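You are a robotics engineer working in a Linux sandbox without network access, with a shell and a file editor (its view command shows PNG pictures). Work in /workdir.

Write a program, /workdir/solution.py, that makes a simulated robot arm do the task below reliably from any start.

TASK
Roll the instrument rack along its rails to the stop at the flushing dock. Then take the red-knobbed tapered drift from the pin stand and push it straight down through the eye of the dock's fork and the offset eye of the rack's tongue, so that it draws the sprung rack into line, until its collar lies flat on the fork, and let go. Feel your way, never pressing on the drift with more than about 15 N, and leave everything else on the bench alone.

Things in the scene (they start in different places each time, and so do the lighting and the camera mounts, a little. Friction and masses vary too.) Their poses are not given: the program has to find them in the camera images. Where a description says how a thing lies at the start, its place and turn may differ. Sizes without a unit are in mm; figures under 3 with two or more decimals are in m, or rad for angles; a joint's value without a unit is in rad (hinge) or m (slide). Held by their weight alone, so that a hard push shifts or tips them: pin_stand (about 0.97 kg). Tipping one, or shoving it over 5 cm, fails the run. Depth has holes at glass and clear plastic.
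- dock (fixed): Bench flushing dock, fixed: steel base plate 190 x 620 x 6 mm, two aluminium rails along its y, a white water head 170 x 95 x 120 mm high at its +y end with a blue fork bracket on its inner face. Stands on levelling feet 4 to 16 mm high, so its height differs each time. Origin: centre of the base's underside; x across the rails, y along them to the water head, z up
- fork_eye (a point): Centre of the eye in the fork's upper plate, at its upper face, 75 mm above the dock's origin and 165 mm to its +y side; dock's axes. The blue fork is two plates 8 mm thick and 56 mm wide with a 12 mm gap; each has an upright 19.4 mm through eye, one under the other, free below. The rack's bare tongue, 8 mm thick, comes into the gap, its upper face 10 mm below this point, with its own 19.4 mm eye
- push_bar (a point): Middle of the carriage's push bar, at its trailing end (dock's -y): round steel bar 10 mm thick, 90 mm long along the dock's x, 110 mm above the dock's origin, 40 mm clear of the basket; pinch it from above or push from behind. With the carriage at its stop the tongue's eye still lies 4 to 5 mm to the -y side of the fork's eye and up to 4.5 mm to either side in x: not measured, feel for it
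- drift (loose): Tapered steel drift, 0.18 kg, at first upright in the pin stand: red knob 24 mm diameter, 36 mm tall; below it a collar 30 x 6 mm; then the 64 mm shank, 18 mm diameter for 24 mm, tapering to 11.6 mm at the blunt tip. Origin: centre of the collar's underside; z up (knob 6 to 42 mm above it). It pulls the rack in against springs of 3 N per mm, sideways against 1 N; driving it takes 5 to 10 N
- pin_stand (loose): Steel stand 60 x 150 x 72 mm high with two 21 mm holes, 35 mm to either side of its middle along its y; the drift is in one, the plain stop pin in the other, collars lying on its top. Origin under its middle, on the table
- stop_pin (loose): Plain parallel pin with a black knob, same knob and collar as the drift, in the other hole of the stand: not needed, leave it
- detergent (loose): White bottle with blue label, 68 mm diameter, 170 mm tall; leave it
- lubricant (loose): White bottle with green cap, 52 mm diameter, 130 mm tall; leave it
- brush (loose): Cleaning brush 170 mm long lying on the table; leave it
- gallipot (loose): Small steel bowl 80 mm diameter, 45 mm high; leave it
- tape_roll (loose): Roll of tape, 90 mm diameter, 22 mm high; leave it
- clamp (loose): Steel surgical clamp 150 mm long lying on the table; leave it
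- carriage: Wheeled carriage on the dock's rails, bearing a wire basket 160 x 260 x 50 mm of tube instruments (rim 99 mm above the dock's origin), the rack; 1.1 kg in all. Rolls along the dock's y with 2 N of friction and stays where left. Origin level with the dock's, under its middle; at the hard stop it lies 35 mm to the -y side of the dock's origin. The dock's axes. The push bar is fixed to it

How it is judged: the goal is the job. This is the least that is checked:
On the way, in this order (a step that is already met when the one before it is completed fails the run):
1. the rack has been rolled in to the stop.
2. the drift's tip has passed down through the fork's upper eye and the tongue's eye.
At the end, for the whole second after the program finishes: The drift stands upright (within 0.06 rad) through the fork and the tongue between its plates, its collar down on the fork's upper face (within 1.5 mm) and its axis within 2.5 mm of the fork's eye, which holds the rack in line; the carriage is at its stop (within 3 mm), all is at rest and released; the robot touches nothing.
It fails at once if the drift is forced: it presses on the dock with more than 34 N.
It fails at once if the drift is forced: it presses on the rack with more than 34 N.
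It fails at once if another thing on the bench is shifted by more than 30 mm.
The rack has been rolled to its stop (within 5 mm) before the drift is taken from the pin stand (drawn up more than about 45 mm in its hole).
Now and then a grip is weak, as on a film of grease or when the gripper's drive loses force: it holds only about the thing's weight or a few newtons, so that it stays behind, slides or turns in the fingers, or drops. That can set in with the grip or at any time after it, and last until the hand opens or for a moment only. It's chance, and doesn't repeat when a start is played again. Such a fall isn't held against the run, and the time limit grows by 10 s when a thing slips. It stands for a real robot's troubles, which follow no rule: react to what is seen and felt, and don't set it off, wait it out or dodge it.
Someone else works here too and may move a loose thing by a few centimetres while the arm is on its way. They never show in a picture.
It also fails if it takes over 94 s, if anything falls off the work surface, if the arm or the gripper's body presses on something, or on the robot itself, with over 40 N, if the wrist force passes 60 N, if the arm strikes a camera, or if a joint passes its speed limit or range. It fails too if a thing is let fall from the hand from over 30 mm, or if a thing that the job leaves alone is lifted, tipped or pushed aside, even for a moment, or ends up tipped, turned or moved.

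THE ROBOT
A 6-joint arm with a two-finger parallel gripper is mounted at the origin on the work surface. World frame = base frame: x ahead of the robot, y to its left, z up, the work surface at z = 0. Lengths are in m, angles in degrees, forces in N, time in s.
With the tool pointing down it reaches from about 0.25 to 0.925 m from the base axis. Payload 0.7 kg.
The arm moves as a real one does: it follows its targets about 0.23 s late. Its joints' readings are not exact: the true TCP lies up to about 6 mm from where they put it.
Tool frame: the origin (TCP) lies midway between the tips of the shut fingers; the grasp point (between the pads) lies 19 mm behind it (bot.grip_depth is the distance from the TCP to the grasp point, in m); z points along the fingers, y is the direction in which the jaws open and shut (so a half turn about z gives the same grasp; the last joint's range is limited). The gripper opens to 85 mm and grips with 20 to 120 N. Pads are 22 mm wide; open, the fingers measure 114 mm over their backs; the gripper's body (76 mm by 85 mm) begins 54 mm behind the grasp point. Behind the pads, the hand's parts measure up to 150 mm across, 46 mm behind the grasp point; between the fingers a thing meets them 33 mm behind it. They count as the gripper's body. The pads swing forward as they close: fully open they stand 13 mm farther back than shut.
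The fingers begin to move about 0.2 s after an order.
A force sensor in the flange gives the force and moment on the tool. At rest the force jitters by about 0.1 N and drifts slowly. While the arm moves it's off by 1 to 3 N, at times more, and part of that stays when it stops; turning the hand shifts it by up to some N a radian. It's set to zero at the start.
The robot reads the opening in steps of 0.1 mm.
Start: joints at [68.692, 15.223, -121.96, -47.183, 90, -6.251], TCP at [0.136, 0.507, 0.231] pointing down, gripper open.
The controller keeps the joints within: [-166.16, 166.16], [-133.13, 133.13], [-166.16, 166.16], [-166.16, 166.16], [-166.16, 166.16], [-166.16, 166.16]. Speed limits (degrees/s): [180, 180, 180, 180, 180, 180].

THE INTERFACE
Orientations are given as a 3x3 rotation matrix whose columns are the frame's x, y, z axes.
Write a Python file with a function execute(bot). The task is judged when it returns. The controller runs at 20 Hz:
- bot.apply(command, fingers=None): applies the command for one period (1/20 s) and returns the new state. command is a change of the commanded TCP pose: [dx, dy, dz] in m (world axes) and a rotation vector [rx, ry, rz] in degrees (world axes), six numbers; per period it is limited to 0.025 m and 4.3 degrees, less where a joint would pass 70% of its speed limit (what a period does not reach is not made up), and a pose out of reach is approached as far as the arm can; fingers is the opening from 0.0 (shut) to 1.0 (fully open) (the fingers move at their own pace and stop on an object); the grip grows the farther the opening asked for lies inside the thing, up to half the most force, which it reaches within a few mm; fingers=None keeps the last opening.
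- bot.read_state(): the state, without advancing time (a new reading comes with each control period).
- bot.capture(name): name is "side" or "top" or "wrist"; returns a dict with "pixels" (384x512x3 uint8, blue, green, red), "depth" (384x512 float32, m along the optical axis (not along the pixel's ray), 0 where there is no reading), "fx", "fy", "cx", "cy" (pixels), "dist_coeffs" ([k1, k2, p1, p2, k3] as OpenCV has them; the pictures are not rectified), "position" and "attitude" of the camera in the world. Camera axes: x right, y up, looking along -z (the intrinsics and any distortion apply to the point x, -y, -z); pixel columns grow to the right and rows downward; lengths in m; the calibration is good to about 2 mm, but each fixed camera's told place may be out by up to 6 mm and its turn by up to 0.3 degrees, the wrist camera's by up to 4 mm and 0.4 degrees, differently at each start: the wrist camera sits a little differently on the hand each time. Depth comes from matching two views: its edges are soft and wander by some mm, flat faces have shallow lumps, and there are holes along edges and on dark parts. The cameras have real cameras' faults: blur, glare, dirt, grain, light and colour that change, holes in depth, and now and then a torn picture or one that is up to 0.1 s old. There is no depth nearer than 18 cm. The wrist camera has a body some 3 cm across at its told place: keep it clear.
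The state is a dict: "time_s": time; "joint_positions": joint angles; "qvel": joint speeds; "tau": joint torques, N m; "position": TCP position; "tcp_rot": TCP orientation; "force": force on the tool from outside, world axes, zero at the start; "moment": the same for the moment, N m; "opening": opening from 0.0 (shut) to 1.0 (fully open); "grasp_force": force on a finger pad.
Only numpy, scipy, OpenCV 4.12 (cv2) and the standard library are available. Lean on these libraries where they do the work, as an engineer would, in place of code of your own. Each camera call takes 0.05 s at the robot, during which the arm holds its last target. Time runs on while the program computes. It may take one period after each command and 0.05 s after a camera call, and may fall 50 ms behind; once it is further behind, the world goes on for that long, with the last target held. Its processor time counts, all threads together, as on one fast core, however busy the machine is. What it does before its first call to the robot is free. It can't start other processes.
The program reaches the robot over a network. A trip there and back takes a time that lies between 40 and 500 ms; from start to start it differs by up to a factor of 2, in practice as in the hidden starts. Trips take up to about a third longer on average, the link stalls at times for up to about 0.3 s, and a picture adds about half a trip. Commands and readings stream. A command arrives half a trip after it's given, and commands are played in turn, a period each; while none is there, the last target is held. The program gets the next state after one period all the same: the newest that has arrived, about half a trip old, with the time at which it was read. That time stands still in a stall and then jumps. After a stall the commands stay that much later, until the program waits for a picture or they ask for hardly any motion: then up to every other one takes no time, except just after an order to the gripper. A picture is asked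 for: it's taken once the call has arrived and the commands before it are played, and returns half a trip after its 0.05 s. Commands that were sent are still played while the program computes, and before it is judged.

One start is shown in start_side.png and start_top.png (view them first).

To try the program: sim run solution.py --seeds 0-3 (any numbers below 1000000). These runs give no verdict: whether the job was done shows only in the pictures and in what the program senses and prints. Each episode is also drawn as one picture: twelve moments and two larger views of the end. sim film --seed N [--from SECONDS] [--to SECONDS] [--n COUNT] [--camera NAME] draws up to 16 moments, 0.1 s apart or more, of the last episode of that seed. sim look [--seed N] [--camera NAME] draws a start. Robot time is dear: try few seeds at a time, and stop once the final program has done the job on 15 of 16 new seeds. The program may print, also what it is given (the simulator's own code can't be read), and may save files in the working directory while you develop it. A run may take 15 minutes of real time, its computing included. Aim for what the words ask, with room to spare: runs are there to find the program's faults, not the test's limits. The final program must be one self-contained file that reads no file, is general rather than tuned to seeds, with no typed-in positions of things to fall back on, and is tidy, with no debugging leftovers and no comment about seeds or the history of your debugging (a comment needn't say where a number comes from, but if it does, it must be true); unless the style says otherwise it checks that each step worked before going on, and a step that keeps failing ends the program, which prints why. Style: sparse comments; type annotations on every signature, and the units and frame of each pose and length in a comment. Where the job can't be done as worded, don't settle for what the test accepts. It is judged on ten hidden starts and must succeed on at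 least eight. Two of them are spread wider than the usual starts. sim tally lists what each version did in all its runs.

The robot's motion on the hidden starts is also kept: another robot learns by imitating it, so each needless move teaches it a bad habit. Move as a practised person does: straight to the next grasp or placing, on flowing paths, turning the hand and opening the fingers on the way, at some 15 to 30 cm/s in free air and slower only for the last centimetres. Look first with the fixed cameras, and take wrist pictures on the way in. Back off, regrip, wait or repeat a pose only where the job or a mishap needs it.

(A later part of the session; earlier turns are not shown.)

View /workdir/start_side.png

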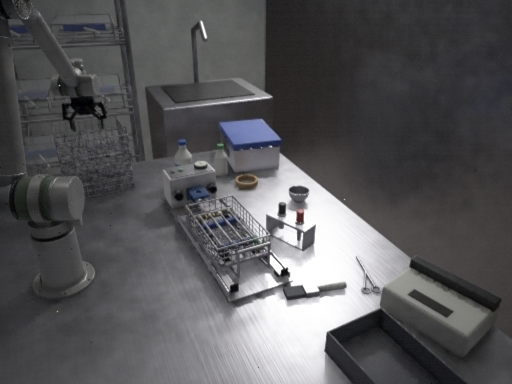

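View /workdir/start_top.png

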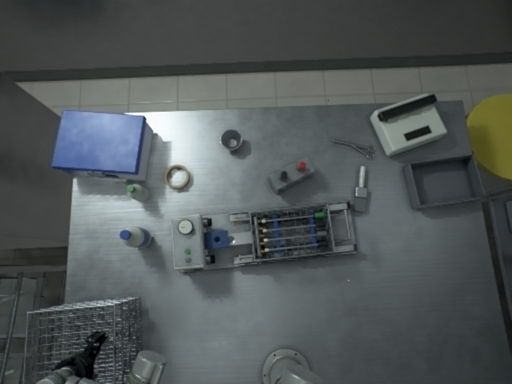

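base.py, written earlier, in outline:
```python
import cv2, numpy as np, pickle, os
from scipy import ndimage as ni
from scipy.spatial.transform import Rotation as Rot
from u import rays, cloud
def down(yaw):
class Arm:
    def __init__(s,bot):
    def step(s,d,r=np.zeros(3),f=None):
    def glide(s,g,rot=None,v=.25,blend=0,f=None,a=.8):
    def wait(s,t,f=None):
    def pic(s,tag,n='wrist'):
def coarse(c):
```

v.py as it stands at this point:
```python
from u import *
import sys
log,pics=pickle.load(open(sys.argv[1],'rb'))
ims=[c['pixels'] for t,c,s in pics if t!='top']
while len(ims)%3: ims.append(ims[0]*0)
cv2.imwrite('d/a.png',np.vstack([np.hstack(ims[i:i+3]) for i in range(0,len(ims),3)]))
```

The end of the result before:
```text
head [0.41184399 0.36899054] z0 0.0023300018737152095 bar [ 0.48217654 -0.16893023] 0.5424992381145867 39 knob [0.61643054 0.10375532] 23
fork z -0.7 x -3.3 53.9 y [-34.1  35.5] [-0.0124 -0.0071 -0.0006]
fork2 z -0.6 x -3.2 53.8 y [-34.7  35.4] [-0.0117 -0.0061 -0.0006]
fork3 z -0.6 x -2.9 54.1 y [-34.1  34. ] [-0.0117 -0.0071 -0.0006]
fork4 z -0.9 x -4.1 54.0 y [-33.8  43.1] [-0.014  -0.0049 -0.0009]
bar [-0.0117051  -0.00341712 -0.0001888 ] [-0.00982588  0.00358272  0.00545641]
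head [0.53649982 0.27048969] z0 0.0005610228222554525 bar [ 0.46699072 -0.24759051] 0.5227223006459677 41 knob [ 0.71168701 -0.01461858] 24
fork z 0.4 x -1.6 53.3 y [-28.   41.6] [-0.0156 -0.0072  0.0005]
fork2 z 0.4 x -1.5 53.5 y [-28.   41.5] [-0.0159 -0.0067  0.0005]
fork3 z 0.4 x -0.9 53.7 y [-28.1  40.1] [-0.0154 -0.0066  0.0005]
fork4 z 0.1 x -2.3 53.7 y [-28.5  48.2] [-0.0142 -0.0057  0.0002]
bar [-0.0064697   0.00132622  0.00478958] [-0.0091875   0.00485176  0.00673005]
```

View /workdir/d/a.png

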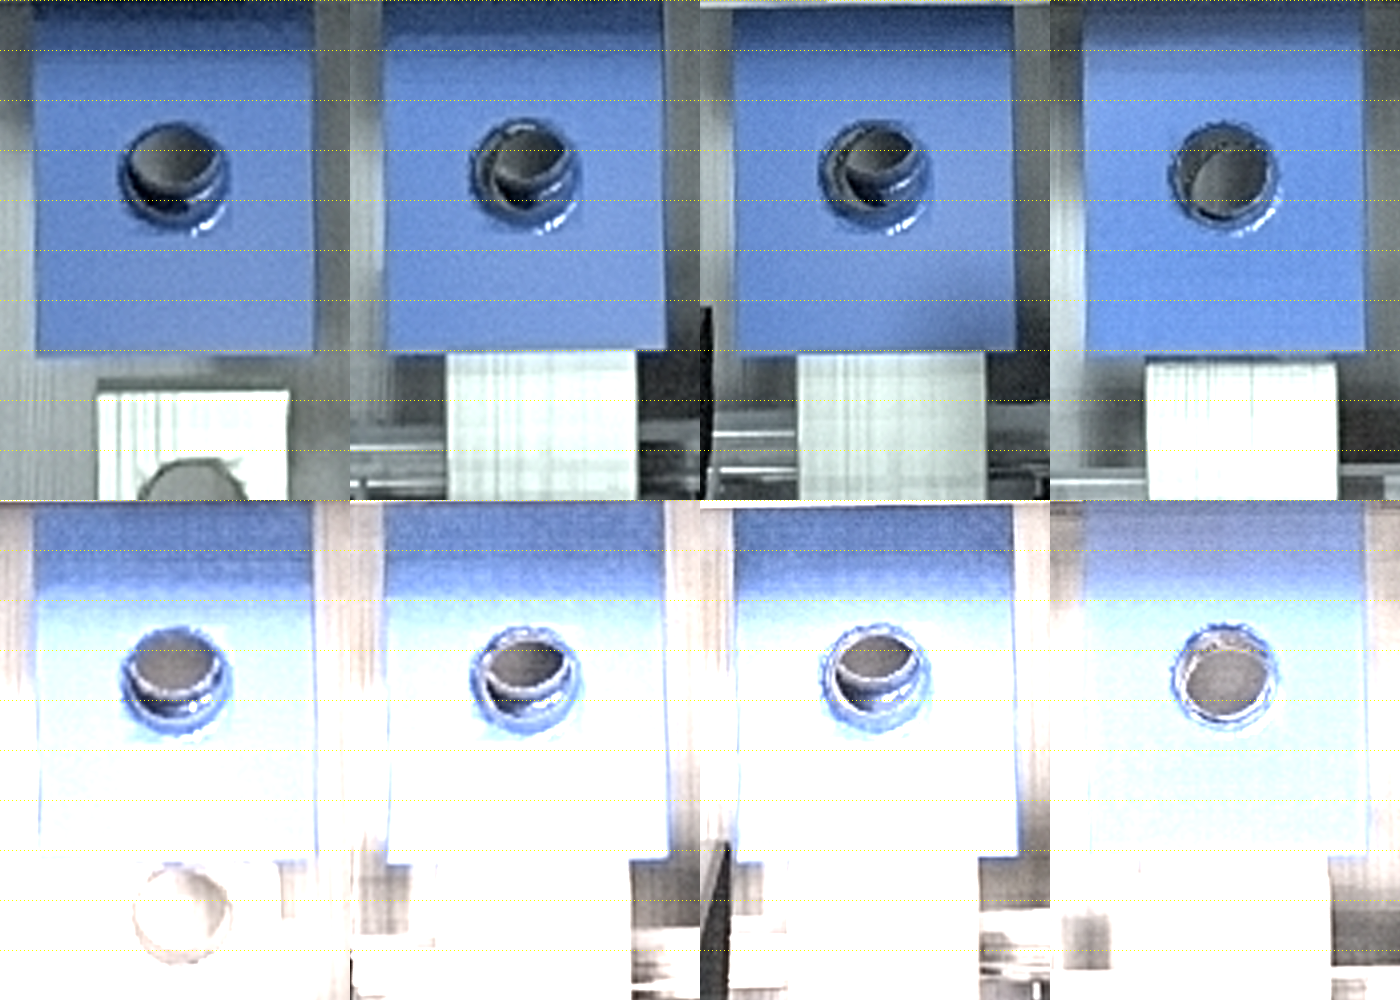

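```bash
cd /workdir; cat > exp.py <<'E'
import sys; sys.path.insert(0,'/workdir')
from base import *
def execute(bot):
    A=Arm(bot)
    try: run(A)
    finally: save(A,'e')
def fork(c,e,X,Y):
    P=cloud(c); q=P[(np.linalg.norm(P-e,axis=2)<.02)]; z=np.percentile(q[:,2],60)
    m=(abs(P[...,2]-z)<.003)&(abs((P-e)@X)<.042)&(abs((P-e)@Y)<.05)
    q=P[m]-e; o=e+np.percentile(q@X,[1,99]).mean()*X+(np.percentile(q@Y,.5)+.035)*Y; o[2]=z; return o
def run(A):
    cen,ey,z0,bar,knob=coarse(A.pic('top','top'))
    R=down(np.arctan2(ey[1],ey[0])); eye=np.r_[cen-.1*ey,z0+.075]; Y=np.r_[ey,0]; Z=np.array([0,0,1.]); X=np.cross(Y,Z)
    A.glide(A.pos+[.02,-.02,.06],blend=.03,f=.62)
    k=np.r_[knob,.114]
    for b in (.15,.1,.06,.03): A.glide(k+.08*Z,R,blend=b); A.pic('mv')
    A.glide(k+.08*Z,R); A.pic('mv'); A.wait(.5); c=A.pic('knob')
    P=cloud(c); q=P[(np.linalg.norm((P-k)[...,:2],axis=2)<.03)&(P[...,2]>.09)]; z=np.percentile(q[:,2],70); q=q[abs(q[:,2]-z)<.002]; k=q.mean(0); print(k)
    A.glide(k+.0*Z,blend=.005,v=.15); A.glide(k-.030*Z,v=.1); A.wait(.3); A.wait(1,f=.1); A.pic('grip')
    off=k-.106*Z-A.st['position']; print(off,A.st['opening'],A.st['grasp_force'])
    A.glide(A.pos+.11*Z,v=.15); A.wait(.3); A.pic('lift')
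    A.glide(eye-off+.055*Z-.05*Y); A.wait(.5); c=A.pic('h1'); eye=fork(c,eye,X,Y); print(eye)
    A.glide(eye-off+.025*Z-.015*Y); A.wait(.5); A.pic('h2')
    A.glide(eye-off+.004*Z-.022*Y); A.wait(.5); A.pic('h3')
    f0=A.st['force'].copy()
    for i in range(100):
        A.step(-Z*.00015)
        if (A.st['force']-f0)[2]>3: break
    A.wait(.8); A.pic('touch')
    A.glide(eye-off+.006*Z-.022*Y);A.glide(eye-off+.006*Z); A.wait(.4); A.pic('h4')
    for i in range(200):
        A.step(-Z*.0004)
        if (A.st['force']-f0)[2]>3: break
    A.wait(.8); A.pic('in'); A.wait(1,f=.55); A.pic('open'); A.glide(A.pos+.07*Z); A.wait(.4); A.pic('end')
E
sim run exp.py --seeds 2-3; python3 v.py d/e0.pkl
```

View /workdir/d/a.png

```text
seed 2: ran (31.93 s, 0.79 s of it while the program computed)
  peaks (forces smoothed over 0.04 s; joint_speed as a share of its limit): {'wrist_N': 48.4, 'joint_speed': 0.18}
  printed:
    head [0.48291501 0.27557346] z0 0.010548560763124881 bar [ 0.41345047 -0.25259094] 0.5327128227101111 49 knob [0.63715799 0.06930647] 32
    [0.63560354 0.06856266 0.10846366]
    [-0.00020532 -0.00104382 -0.07683396] 0.2616393442622951 58.346578836935805
    [0.46624408 0.18235699 0.08402374]
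seed 3: ran (31.88 s, 0.36 s of it while the program computed)
  peaks (forces smoothed over 0.04 s; joint_speed as a share of its limit): {'wrist_N': 24.09, 'joint_speed': 0.18}
  printed:
    head [0.48858466 0.30288766] z0 0.01037997690535053 bar [ 0.42809675 -0.21485127] 0.521260391126849 46 knob [ 0.70678458 -0.04621838] 26
    [ 0.70931356 -0.04071284  0.10998969]
    [-0.00038624 -0.00027403 -0.07687343] 0.2616393442622951 58.43139598262496
    [0.47370935 0.21746146 0.08651367]
seed 2 drawn, picture: /workdir/pics/film_12_2.png
seed 3 drawn, picture: /workdir/pics/film_12_3.png
2 run
```

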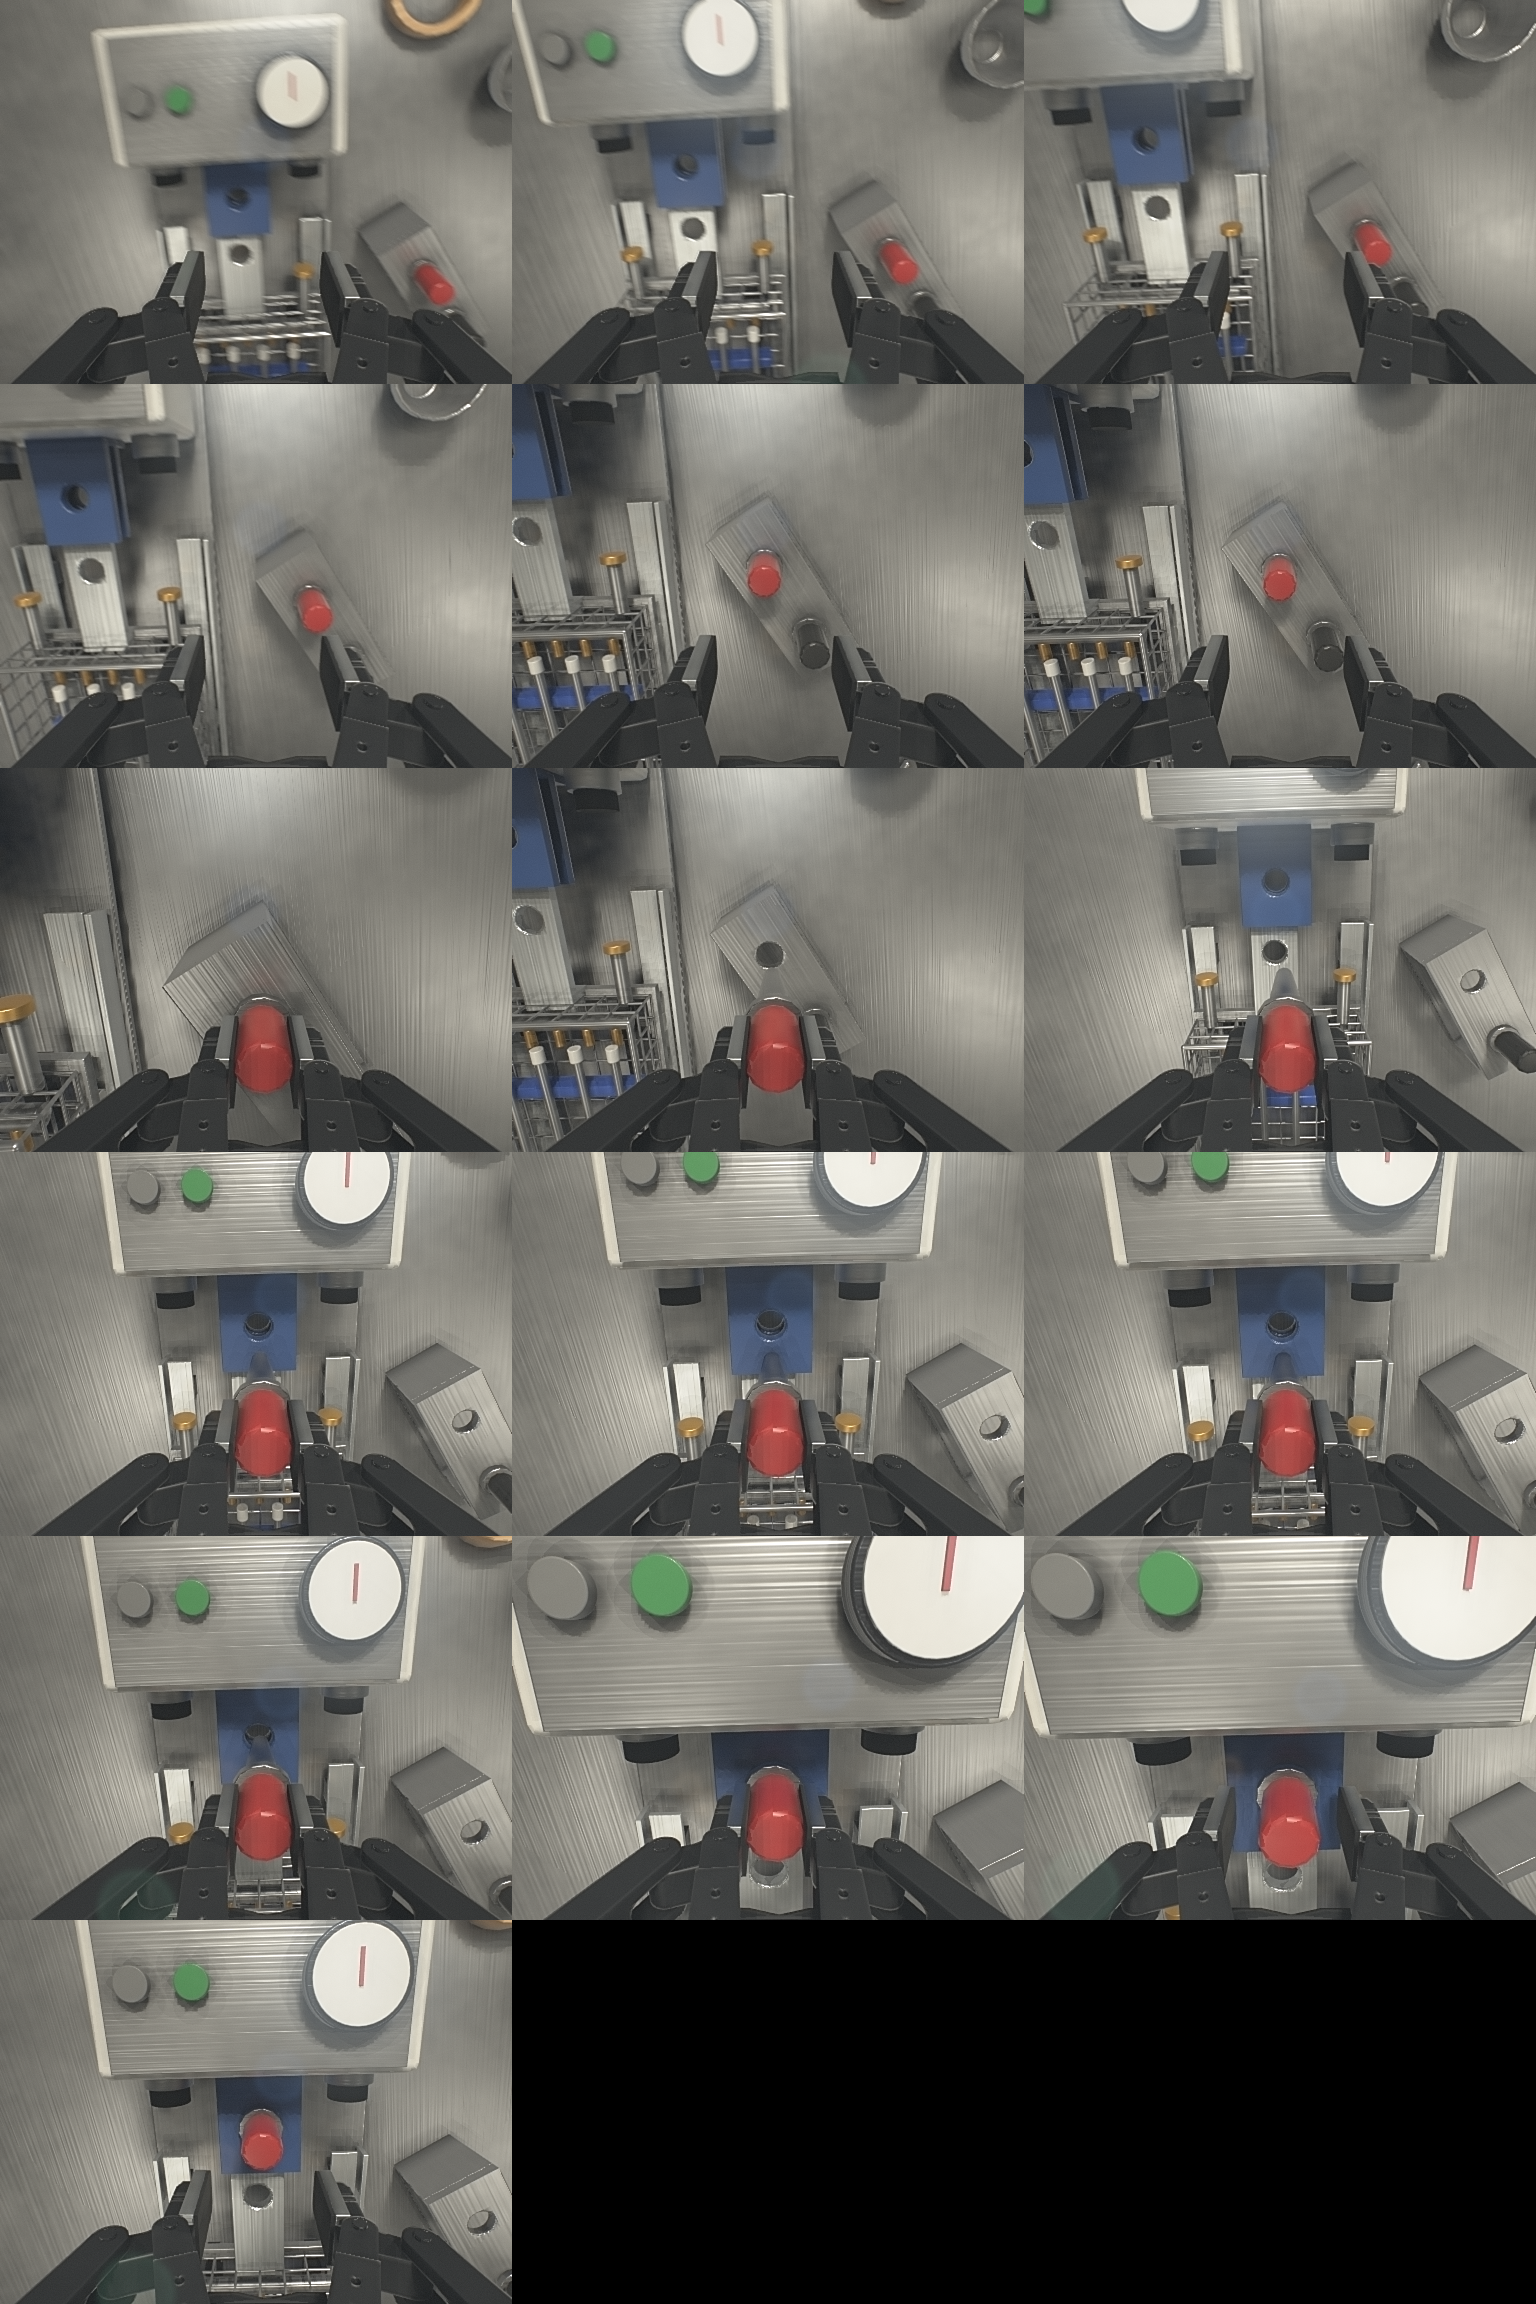

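```bash
cd /workdir; cat > w.py <<'E'
from base import *
np.set_printoptions(suppress=True,linewidth=200)
rows=[]
for k in (0,1):
  log,pics=pickle.load(open(f'd/e{k}.pkl','rb'))
  T={t:s['time_s'] for t,c,s in pics}; D={t:c for t,c,s in pics}; S={t:s for t,c,s in pics}
  for t,c,s in pics:
    if t in('mv','knob'):
      P=cloud(c); px=c['pixels'].astype(float); m=(px[...,2]>1.6*px[...,1])&(P[...,2]>.07); q=P[m]; z=np.percentile(q[:,2],80); print(t,(q[abs(q[:,2]-z)<.002].mean(0)*1e3).round(1), s['qvel'].round(0))
  def show(a,b,n,last=0):
    L=[(p,s) for p,s in log if T[a]<s['time_s']<T[b]]
    for p,s in L[-last::n]: print(f"{s['time_s']:.2f} cmd {(p*1e3).round(1)} err {((s['position']-p)*1e3).round(2)} F {s['force'].round(1)} M {s['moment'].round(2)} o {s['opening']*85:.1f} g {s['grasp_force']:.0f}")
    print()
  if k==0: show('knob','lift',3)
  show('h3','touch',1,30); show('h4','in',8); show('h4','in',1,26)
  for t in ('grip','lift','h1','h2','h3','h4'):
    p=[p for p,s in log if s['time_s']<T[t]][-1]; print(t,((S[t]['position']-p)*1e3).round(2))
  rows.append(np.hstack([cv2.resize(hm(D[t]['depth'][150:270,205:325]+np.where(D[t]['depth'][150:270,205:325]==0,np.nan,0),.17,.27),None,fx=3,fy=3,interpolation=0) for t in ('lift','h1','h2','h4')]))
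  rows.append(np.hstack([cv2.resize(D[t]['pixels'][150:270,205:325],None,fx=3,fy=3,interpolation=2) for t in ('lift','h1','h2','h4')]))
cv2.imwrite('d/a.png',np.vstack(rows))
E
python3 w.py
```

View /workdir/d/a.png

```text
mv [635.1  69.8 108.5] [-21.  16.  14.  -1.  -0. -22.]
mv [635.3  69.3 108.6] [-15.  15.  15.   0.  -0. -16.]
mv [636.1  69.9 108.5] [-12.  12.  16.   3.  -0. -13.]
mv [635.5  69.  108.4] [-11.  12.  17.   4.  -0. -12.]
mv [635.7  68.6 108.5] [ 1. -2. -1. -1.  0.  1.]
knob [635.6  68.5 108.5] [ 0.  0. -0. -0.  0.  0.]
5.92 cmd [637.1  69.3 192. ] err [0.16 0.32 2.51] F [-0.  -0.2  0.3] M [ 0.01 -0.    0.01] o 52.6 g 0
6.07 cmd [636.8  69.1 174.5] err [ 0.53  0.48 20.03] F [-0.  -0.2  0.3] M [ 0.01  0.03 -0.02] o 52.6 g 0
6.21 cmd [636.4  68.9 152. ] err [ 1.72  0.69 41.12] F [ 0.1 -0.1  1.2] M [0.01 0.   0.01] o 52.6 g 0
6.37 cmd [636.   68.7 129.5] err [ 1.49  0.87 44.84] F [-0.   0.9  0.3] M [ 0.    0.01 -0.  ] o 52.6 g 0
6.52 cmd [635.6  68.6 108.5] err [ 1.33  1.05 43.93] F [ 0.1 -0.4  0.4] M [-0.01  0.01  0.  ] o 52.6 g 0
6.66 cmd [635.6  68.6  93.5] err [ 0.96  1.03 38.06] F [-0.2 -0.7 -0.3] M [ 0.    0.01 -0.  ] o 52.6 g 0
6.82 cmd [635.6  68.6  79.7] err [ 0.47  1.03 31.2 ] F [1.  0.5 0.8] M [-0.01  0.   -0.01] o 52.6 g 0
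6.97 cmd [635.6  68.6  78.5] err [ 0.38  1.02 15.82] F [ 0.3 -0.2  0.3] M [ 0.01  0.01 -0.  ] o 52.6 g 0
7.12 cmd [635.6  68.6  78.5] err [-0.22  1.01  4.25] F [0.3 0.1 0. ] M [-0.01  0.    0.  ] o 52.6 g 0
7.27 cmd [635.6  68.6  78.5] err [0.09 1.02 1.6 ] F [-0.4  0.1  0.6] M [-0.01 -0.01  0.01] o 52.6 g 0
7.41 cmd [635.6  68.6  78.5] err [0.22 1.01 1.19] F [-0.4  0.4  0.6] M [0.   0.   0.01] o 52.6 g 0
7.57 cmd [635.6  68.6  78.5] err [0.16 1.02 0.88] F [-0.4  0.3  0.3] M [ 0.01 -0.01 -0.  ] o 49.1 g 0
7.72 cmd [635.6  68.6  78.5] err [0.09 1.02 0.67] F [-0.1  0.2  0. ] M [ 0.01  0.   -0.  ] o 27.1 g 0
7.87 cmd [635.6  68.6  78.5] err [0.19 1.05 0.82] F [-5.6  0.6  8.4] M [0.09 1.12 0.02] o 22.2 g 58
8.01 cmd [635.6  68.6  78.5] err [0.2  1.04 0.83] F [-5.5  0.6  8.4] M [0.08 1.13 0.02] o 22.2 g 58
8.17 cmd [635.6  68.6  78.5] err [0.19 1.05 0.83] F [-5.4  0.4  8.3] M [0.09 1.13 0.03] o 22.2 g 58
8.47 cmd [635.6  68.6  80.5] err [ 0.2   1.05 -1.17] F [-5.4  0.6  8.4] M [0.1  1.13 0.03] o 22.2 g 58
8.62 cmd [635.6  68.6  98. ] err [  0.2    1.04 -18.67] F [-5.6  0.4  8.3] M [0.1  1.13 0.02] o 22.2 g 58
8.77 cmd [635.6  68.6 120.5] err [ -2.2    0.97 -39.77] F [-0.1 -0.2 -4. ] M [0.02 0.05 0.01] o 22.2 g 59
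8.92 cmd [635.6  68.6 143. ] err [ -3.22   0.95 -44.99] F [-0.  -0.1 -2.9] M [-0.01  0.02  0.01] o 22.2 g 59
9.07 cmd [635.6  68.6 165.5] err [ -2.36   0.97 -44.87] F [ 0.2 -0.2 -2.4] M [-0.   -0.    0.01] o 22.2 g 59
9.22 cmd [635.6  68.6 184.5] err [ -2.34   0.97 -42.6 ] F [ 0.6  0.  -3.3] M [-0.01  0.01 -0.01] o 22.2 g 59
9.37 cmd [635.6  68.6 188.5] err [ -2.08   0.98 -24.79] F [-0.   0.4 -2.1] M [ 0.    0.   -0.01] o 22.2 g 59
9.52 cmd [635.6  68.6 188.5] err [-1.26  1.   -8.23] F [-0.1 -0.5 -1.9] M [ 0.    0.01 -0.  ] o 22.2 g 59
9.62 cmd [635.6  68.6 188.5] err [-0.73  1.   -3.29] F [-0.   0.1 -2. ] M [-0.01  0.02  0.01] o 22.2 g 59

15.21 cmd [463.6 161.6 161.3] err [0.12 0.26 1.39] F [ 0.1  0.5 -1.9] M [-0.    0.    0.02] o 22.2 g 59
15.27 cmd [463.6 161.6 161.1] err [0.12 0.26 1.37] F [ 0.   0.2 -1.9] M [-0.02 -0.    0.  ] o 22.2 g 59
15.32 cmd [463.6 161.6 161. ] err [0.12 0.26 1.38] F [-0.   0.4 -1.7] M [-0.02  0.02  0.01] o 22.2 g 59
15.37 cmd [463.6 161.6 160.8] err [0.13 0.25 1.37] F [ 0.1  0.5 -1.7] M [-0.02  0.01  0.01] o 22.2 g 59
15.42 cmd [463.6 161.6 160.7] err [0.12 0.26 1.37] F [ 0.3  0.3 -1.8] M [0.   0.01 0.01] o 22.2 g 59
15.47 cmd [463.6 161.6 160.5] err [0.12 0.26 1.37] F [ 0.2  0.3 -1.4] M [ 0.01  0.01 -0.01] o 22.2 g 59
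15.52 cmd [463.6 161.6 160.4] err [0.13 0.26 1.38] F [ 0.   0.3 -1.3] M [-0.01  0.    0.  ] o 22.2 g 59
15.56 cmd [463.6 161.6 160.2] err [0.12 0.26 1.4 ] F [-0.2  0.4 -1.5] M [-0.01  0.01  0.01] o 22.2 g 59
15.62 cmd [463.6 161.6 160.1] err [0.12 0.26 1.37] F [ 0.1  0.5 -1.5] M [-0.    0.01  0.01] o 22.2 g 59
15.67 cmd [463.6 161.6 159.9] err [0.12 0.26 1.37] F [ 0.3  0.6 -1.4] M [-0.01  0.    0.01] o 22.2 g 59
15.72 cmd [463.6 161.6 159.8] err [0.13 0.27 1.38] F [ 0.1  0.1 -1.5] M [-0.01  0.01  0.  ] o 22.2 g 59
15.77 cmd [463.6 161.6 159.6] err [0.12 0.27 1.38] F [ 0.1  0.6 -1.4] M [-0.   -0.01  0.  ] o 22.2 g 59
15.82 cmd [463.6 161.6 159.5] err [0.14 0.27 1.39] F [-0.3  0.5 -0.5] M [-0.01  0.08 -0.  ] o 22.2 g 59
15.87 cmd [463.6 161.6 159.3] err [0.23 0.31 1.52] F [-1.4  0.8  1.2] M [-0.    0.32  0.02] o 22.2 g 60
15.92 cmd [463.6 161.6 159.3] err [0.29 0.32 1.51] F [-2.2  0.7  2.6] M [0.   0.5  0.01] o 22.2 g 60
15.97 cmd [463.6 161.6 159.3] err [0.34 0.34 1.48] F [-2.4  0.3  3.9] M [-0.01  0.67  0.02] o 22.2 g 60
16.02 cmd [463.6 161.6 159.3] err [0.42 0.36 1.47] F [-3.2  0.1  6. ] M [-0.    0.86  0.02] o 22.2 g 60
16.07 cmd [463.6 161.6 159.3] err [0.48 0.38 1.44] F [-4.   0.5  7.3] M [-0.    1.01  0.02] o 22.2 g 60
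16.11 cmd [463.6 161.6 159.3] err [0.51 0.39 1.44] F [-4.5  0.3  8. ] M [-0.01  1.1   0.02] o 22.2 g 61
16.17 cmd [463.6 161.6 159.3] err [0.54 0.4  1.43] F [-4.6  0.4  8.3] M [0.   1.17 0.03] o 22.2 g 61
16.22 cmd [463.6 161.6 159.3] err [0.54 0.4  1.42] F [-4.7  0.3  8.6] M [0.01 1.19 0.03] o 22.2 g 61
16.26 cmd [463.6 161.6 159.3] err [0.54 0.4  1.42] F [-4.7  0.4  8.3] M [0.01 1.23 0.02] o 22.2 g 61
16.32 cmd [463.6 161.6 159.3] err [0.56 0.41 1.43] F [-4.8  0.4  8.6] M [0.01 1.24 0.02] o 22.2 g 61
16.37 cmd [463.6 161.6 159.3] err [0.55 0.4  1.42] F [-4.8  0.3  8.7] M [-0.01  1.25  0.01] o 22.2 g 61
16.41 cmd [463.6 161.6 159.3] err [0.55 0.41 1.42] F [-4.8  0.4  8.7] M [0.01 1.26 0.02] o 22.2 g 61
16.47 cmd [463.6 161.6 159.3] err [0.56 0.4  1.42] F [-4.9  0.3  8.7] M [-0.    1.25  0.03] o 22.2 g 61
16.52 cmd [463.6 161.6 159.3] err [0.56 0.41 1.42] F [-4.8  0.4  8.8] M [0.01 1.25 0.02] o 22.2 g 61
16.57 cmd [463.6 161.6 159.3] err [0.56 0.41 1.42] F [-4.6  0.4  8.7] M [0.   1.25 0.01] o 22.2 g 61
16.62 cmd [463.6 161.6 159.3] err [0.56 0.41 1.42] F [-5.1  0.4  8.6] M [0.01 1.27 0.01] o 22.2 g 61
16.67 cmd [463.6 161.6 159.3] err [0.55 0.4  1.41] F [-4.8  0.4  8.5] M [0.   1.27 0.02] o 22.2 g 61

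18.04 cmd [466.4 183.4 166.5] err [0.15 0.04 1.48] F [-0.1 -0.6 -2. ] M [-0.  0. -0.] o 22.2 g 59
18.45 cmd [466.4 183.4 163.3] err [0.07 0.24 2.55] F [ 0.1  0.2 -1.7] M [0.01 0.01 0.  ] o 22.2 g 59
18.85 cmd [466.4 183.4 160.1] err [1.6  0.66 3.69] F [ 0.4  0.2 -1.9] M [-0.01  0.01 -0.  ] o 22.2 g 59
19.25 cmd [466.4 183.4 156.9] err [0.25 0.3  3.23] F [-0.   0.3 -1.8] M [-0.01  0.    0.01] o 22.2 g 59
19.65 cmd [466.4 183.4 153.7] err [0.14 0.27 4.07] F [ 0.   0.2 -1.9] M [0.   0.01 0.01] o 22.2 g 59
20.05 cmd [466.4 183.4 150.5] err [0.13 0.26 4.07] F [ 0.1 -0.1 -2. ] M [-0.01  0.01  0.02] o 22.2 g 59
20.45 cmd [466.4 183.4 147.3] err [0.12 0.27 4.07] F [ 0.  -0.  -1.9] M [-0.02  0.   -0.01] o 22.2 g 59
20.85 cmd [466.4 183.4 144.1] err [0.13 0.26 4.07] F [ 0.  -0.1 -1.9] M [ 0.   -0.01  0.01] o 22.2 g 59
21.24 cmd [466.4 183.4 140.9] err [0.13 0.27 4.15] F [-0.2  0.4 -1.8] M [0.   0.02 0.01] o 22.2 g 59
21.65 cmd [466.4 183.4 137.7] err [0.13 0.27 4.08] F [-0.1 -0.2 -1.6] M [-0.    0.01 -0.01] o 22.2 g 59
22.05 cmd [466.4 183.4 134.5] err [0.11 0.32 4.08] F [ 0.5 -0.6 -1.8] M [ 0.  0. -0.] o 22.2 g 59
22.45 cmd [466.4 183.4 131.3] err [0.1  0.32 4.07] F [ 0.1 -0.2 -1.7] M [-0.01 -0.   -0.  ] o 22.2 g 59
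22.85 cmd [466.4 183.4 128.1] err [0.11 0.32 4.07] F [ 0.  -0.1 -1.8] M [-0.02  0.01 -0.  ] o 22.2 g 59
23.25 cmd [466.4 183.4 124.9] err [0.1  0.33 4.07] F [ 0.1  0.1 -1.4] M [-0.01  0.01  0.01] o 22.2 g 59
23.65 cmd [466.4 183.4 121.7] err [0.11 0.32 4.07] F [ 0.2  0.2 -1.5] M [-0.  0. -0.] o 22.2 g 59
24.04 cmd [466.4 183.4 118.5] err [0.1  0.32 4.14] F [-0.1  0.1 -1.5] M [ 0.    0.01 -0.01] o 22.2 g 59
24.45 cmd [466.4 183.4 115.3] err [0.1  0.32 4.07] F [ 0.2 -0.2 -1.5] M [0.   0.01 0.01] o 22.2 g 59
24.85 cmd [466.4 183.4 112.1] err [0.1  0.33 4.08] F [-0.2 -0.2 -1.4] M [0.01 0.03 0.  ] o 22.2 g 59
25.25 cmd [466.4 183.4 108.9] err [0.1  0.32 4.07] F [-0.1 -0.  -2. ] M [0.01 0.06 0.  ] o 22.2 g 59
25.64 cmd [466.4 183.4 105.7] err [0.11 0.32 4.14] F [-0.4  0.1 -1.3] M [ 0.02  0.07 -0.02] o 22.2 g 59
26.05 cmd [466.4 183.4 102.5] err [0.11 0.3  4.08] F [ 0.   0.3 -1.1] M [0.02 0.09 0.01] o 22.2 g 59
26.37 cmd [466.4 183.4  99.3] err [0.12 0.3  4.75] F [-0.6 -0.1 -1.8] M [ 0.04  0.11 -0.01] o 22.2 g 59
26.85 cmd [466.4 183.4  96.1] err [0.1  0.3  4.07] F [-0.6 -0.4 -0.9] M [ 0.05  0.12 -0.  ] o 22.2 g 59
27.25 cmd [466.4 183.4  92.9] err [0.09 0.3  4.07] F [-0.7  0.1 -1.2] M [ 0.06  0.17 -0.  ] o 22.2 g 59
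27.64 cmd [466.4 183.4  92.5] err [0.4  0.49 4.06] F [-21.8  -7.1  36.3] M [-1.17  4.44  0.04] o 22.2 g 64
28.04 cmd [466.4 183.4  92.5] err [0.44 0.52 4.03] F [-24.7  -8.2  41.2] M [-1.38  5.03  0.04] o 22.2 g 65

26.85 cmd [466.4 183.4  96.1] err [0.1  0.3  4.07] F [-0.6 -0.4 -0.9] M [ 0.05  0.12 -0.  ] o 22.2 g 59
26.90 cmd [466.4 183.4  95.7] err [0.1  0.3  4.07] F [-0.8 -0.2 -1. ] M [ 0.06  0.13 -0.01] o 22.2 g 59
26.95 cmd [466.4 183.4  95.3] err [0.1  0.3  4.07] F [-0.9 -0.1 -1.1] M [ 0.07  0.15 -0.02] o 22.2 g 59
27.00 cmd [466.4 183.4  94.9] err [0.09 0.3  4.07] F [-1.   0.1 -1.4] M [ 0.05  0.13 -0.02] o 22.2 g 59
27.05 cmd [466.4 183.4  94.5] err [0.09 0.29 4.06] F [-0.7 -0.1 -1.3] M [0.07 0.14 0.  ] o 22.2 g 59
27.10 cmd [466.4 183.4  94.1] err [0.09 0.3  4.06] F [-0.7  0.2 -1.2] M [ 0.07  0.15 -0.  ] o 22.2 g 59
27.15 cmd [466.4 183.4  93.7] err [0.09 0.3  4.05] F [-0.8 -0.  -1.5] M [ 0.04  0.15 -0.  ] o 22.2 g 59
27.20 cmd [466.4 183.4  93.3] err [0.09 0.29 4.06] F [-0.8  0.  -1.5] M [0.06 0.16 0.01] o 22.2 g 59
27.25 cmd [466.4 183.4  92.9] err [0.09 0.3  4.07] F [-0.7  0.1 -1.2] M [ 0.06  0.17 -0.  ] o 22.2 g 59
27.30 cmd [466.4 183.4  92.5] err [0.19 0.35 4.25] F [-5.7 -0.6  7.8] M [-0.08  1.24 -0.  ] o 22.2 g 60
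27.35 cmd [466.4 183.4  92.5] err [0.22 0.36 4.22] F [-8.1 -1.1 11.3] M [-0.17  1.67  0.01] o 22.2 g 61
27.40 cmd [466.4 183.4  92.5] err [0.25 0.38 4.2 ] F [-10.7  -1.8  15.9] M [-0.27  2.19  0.02] o 22.2 g 61
27.44 cmd [466.4 183.4  92.5] err [0.28 0.4  4.18] F [-12.7  -2.9  19.4] M [-0.42  2.58  0.01] o 22.2 g 62
27.50 cmd [466.4 183.4  92.5] err [0.31 0.43 4.14] F [-15.1  -4.7  24.4] M [-0.77  3.1   0.01] o 22.2 g 63
27.55 cmd [466.4 183.4  92.5] err [0.35 0.45 4.11] F [-17.9  -5.8  29. ] M [-0.93  3.61  0.02] o 22.2 g 63
27.60 cmd [466.4 183.4  92.5] err [0.36 0.48 4.08] F [-20.3  -6.7  33.3] M [-1.08  4.11  0.03] o 22.2 g 64
27.64 cmd [466.4 183.4  92.5] err [0.4  0.49 4.06] F [-21.8  -7.1  36.3] M [-1.17  4.44  0.04] o 22.2 g 64
27.70 cmd [466.4 183.4  92.5] err [0.41 0.51 4.05] F [-23.2  -7.7  38.6] M [-1.27  4.71  0.04] o 22.2 g 64
27.75 cmd [466.4 183.4  92.5] err [0.42 0.52 4.04] F [-23.7  -7.6  39.6] M [-1.3   4.83  0.04] o 22.2 g 65
27.80 cmd [466.4 183.4  92.5] err [0.43 0.51 4.04] F [-24.1  -7.9  40.3] M [-1.34  4.93  0.05] o 22.2 g 65
27.85 cmd [466.4 183.4  92.5] err [0.43 0.52 4.03] F [-24.4  -8.1  40.8] M [-1.36  4.95  0.05] o 22.2 g 65
27.90 cmd [466.4 183.4  92.5] err [0.43 0.52 4.03] F [-24.6  -8.2  40.9] M [-1.36  4.99  0.04] o 22.2 g 65
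27.95 cmd [466.4 183.4  92.5] err [0.44 0.53 4.03] F [-24.8  -8.   41.2] M [-1.36  5.    0.03] o 22.2 g 65
28.00 cmd [466.4 183.4  92.5] err [0.44 0.52 4.03] F [-24.7  -8.   41.1] M [-1.36  5.02  0.05] o 22.2 g 65
28.04 cmd [466.4 183.4  92.5] err [0.44 0.52 4.03] F [-24.7  -8.2  41.2] M [-1.38  5.03  0.04] o 22.2 g 65
28.09 cmd [466.4 183.4  92.5] err [0.44 0.52 4.03] F [-24.8  -7.9  41.1] M [-1.37  5.04  0.05] o 22.2 g 65

grip [0.2  1.04 0.83]
lift [-0.35  1.01 -0.51]
h1 [0.33 0.15 0.39]
h2 [0.23 0.17 0.76]
h3 [0.15 0.34 0.66]
h4 [ 0.17 -0.04  1.29]
Traceback (most recent call last):
  File "/workdir/w.py", line 18, in <module>
    rows.append(np.hstack([cv2.resize(hm(D[t]['depth'][150:270,205:325]+np.where(D[t]['depth'][150:270,205:325]==0,np.nan,0),.17,.27),None,fx=3,fy=3,interpolation=0) for t in ('lift','h1','h2','h4')]))
                                      ^^
NameError: name 'hm' is not defined. Did you mean: 'm'?
```

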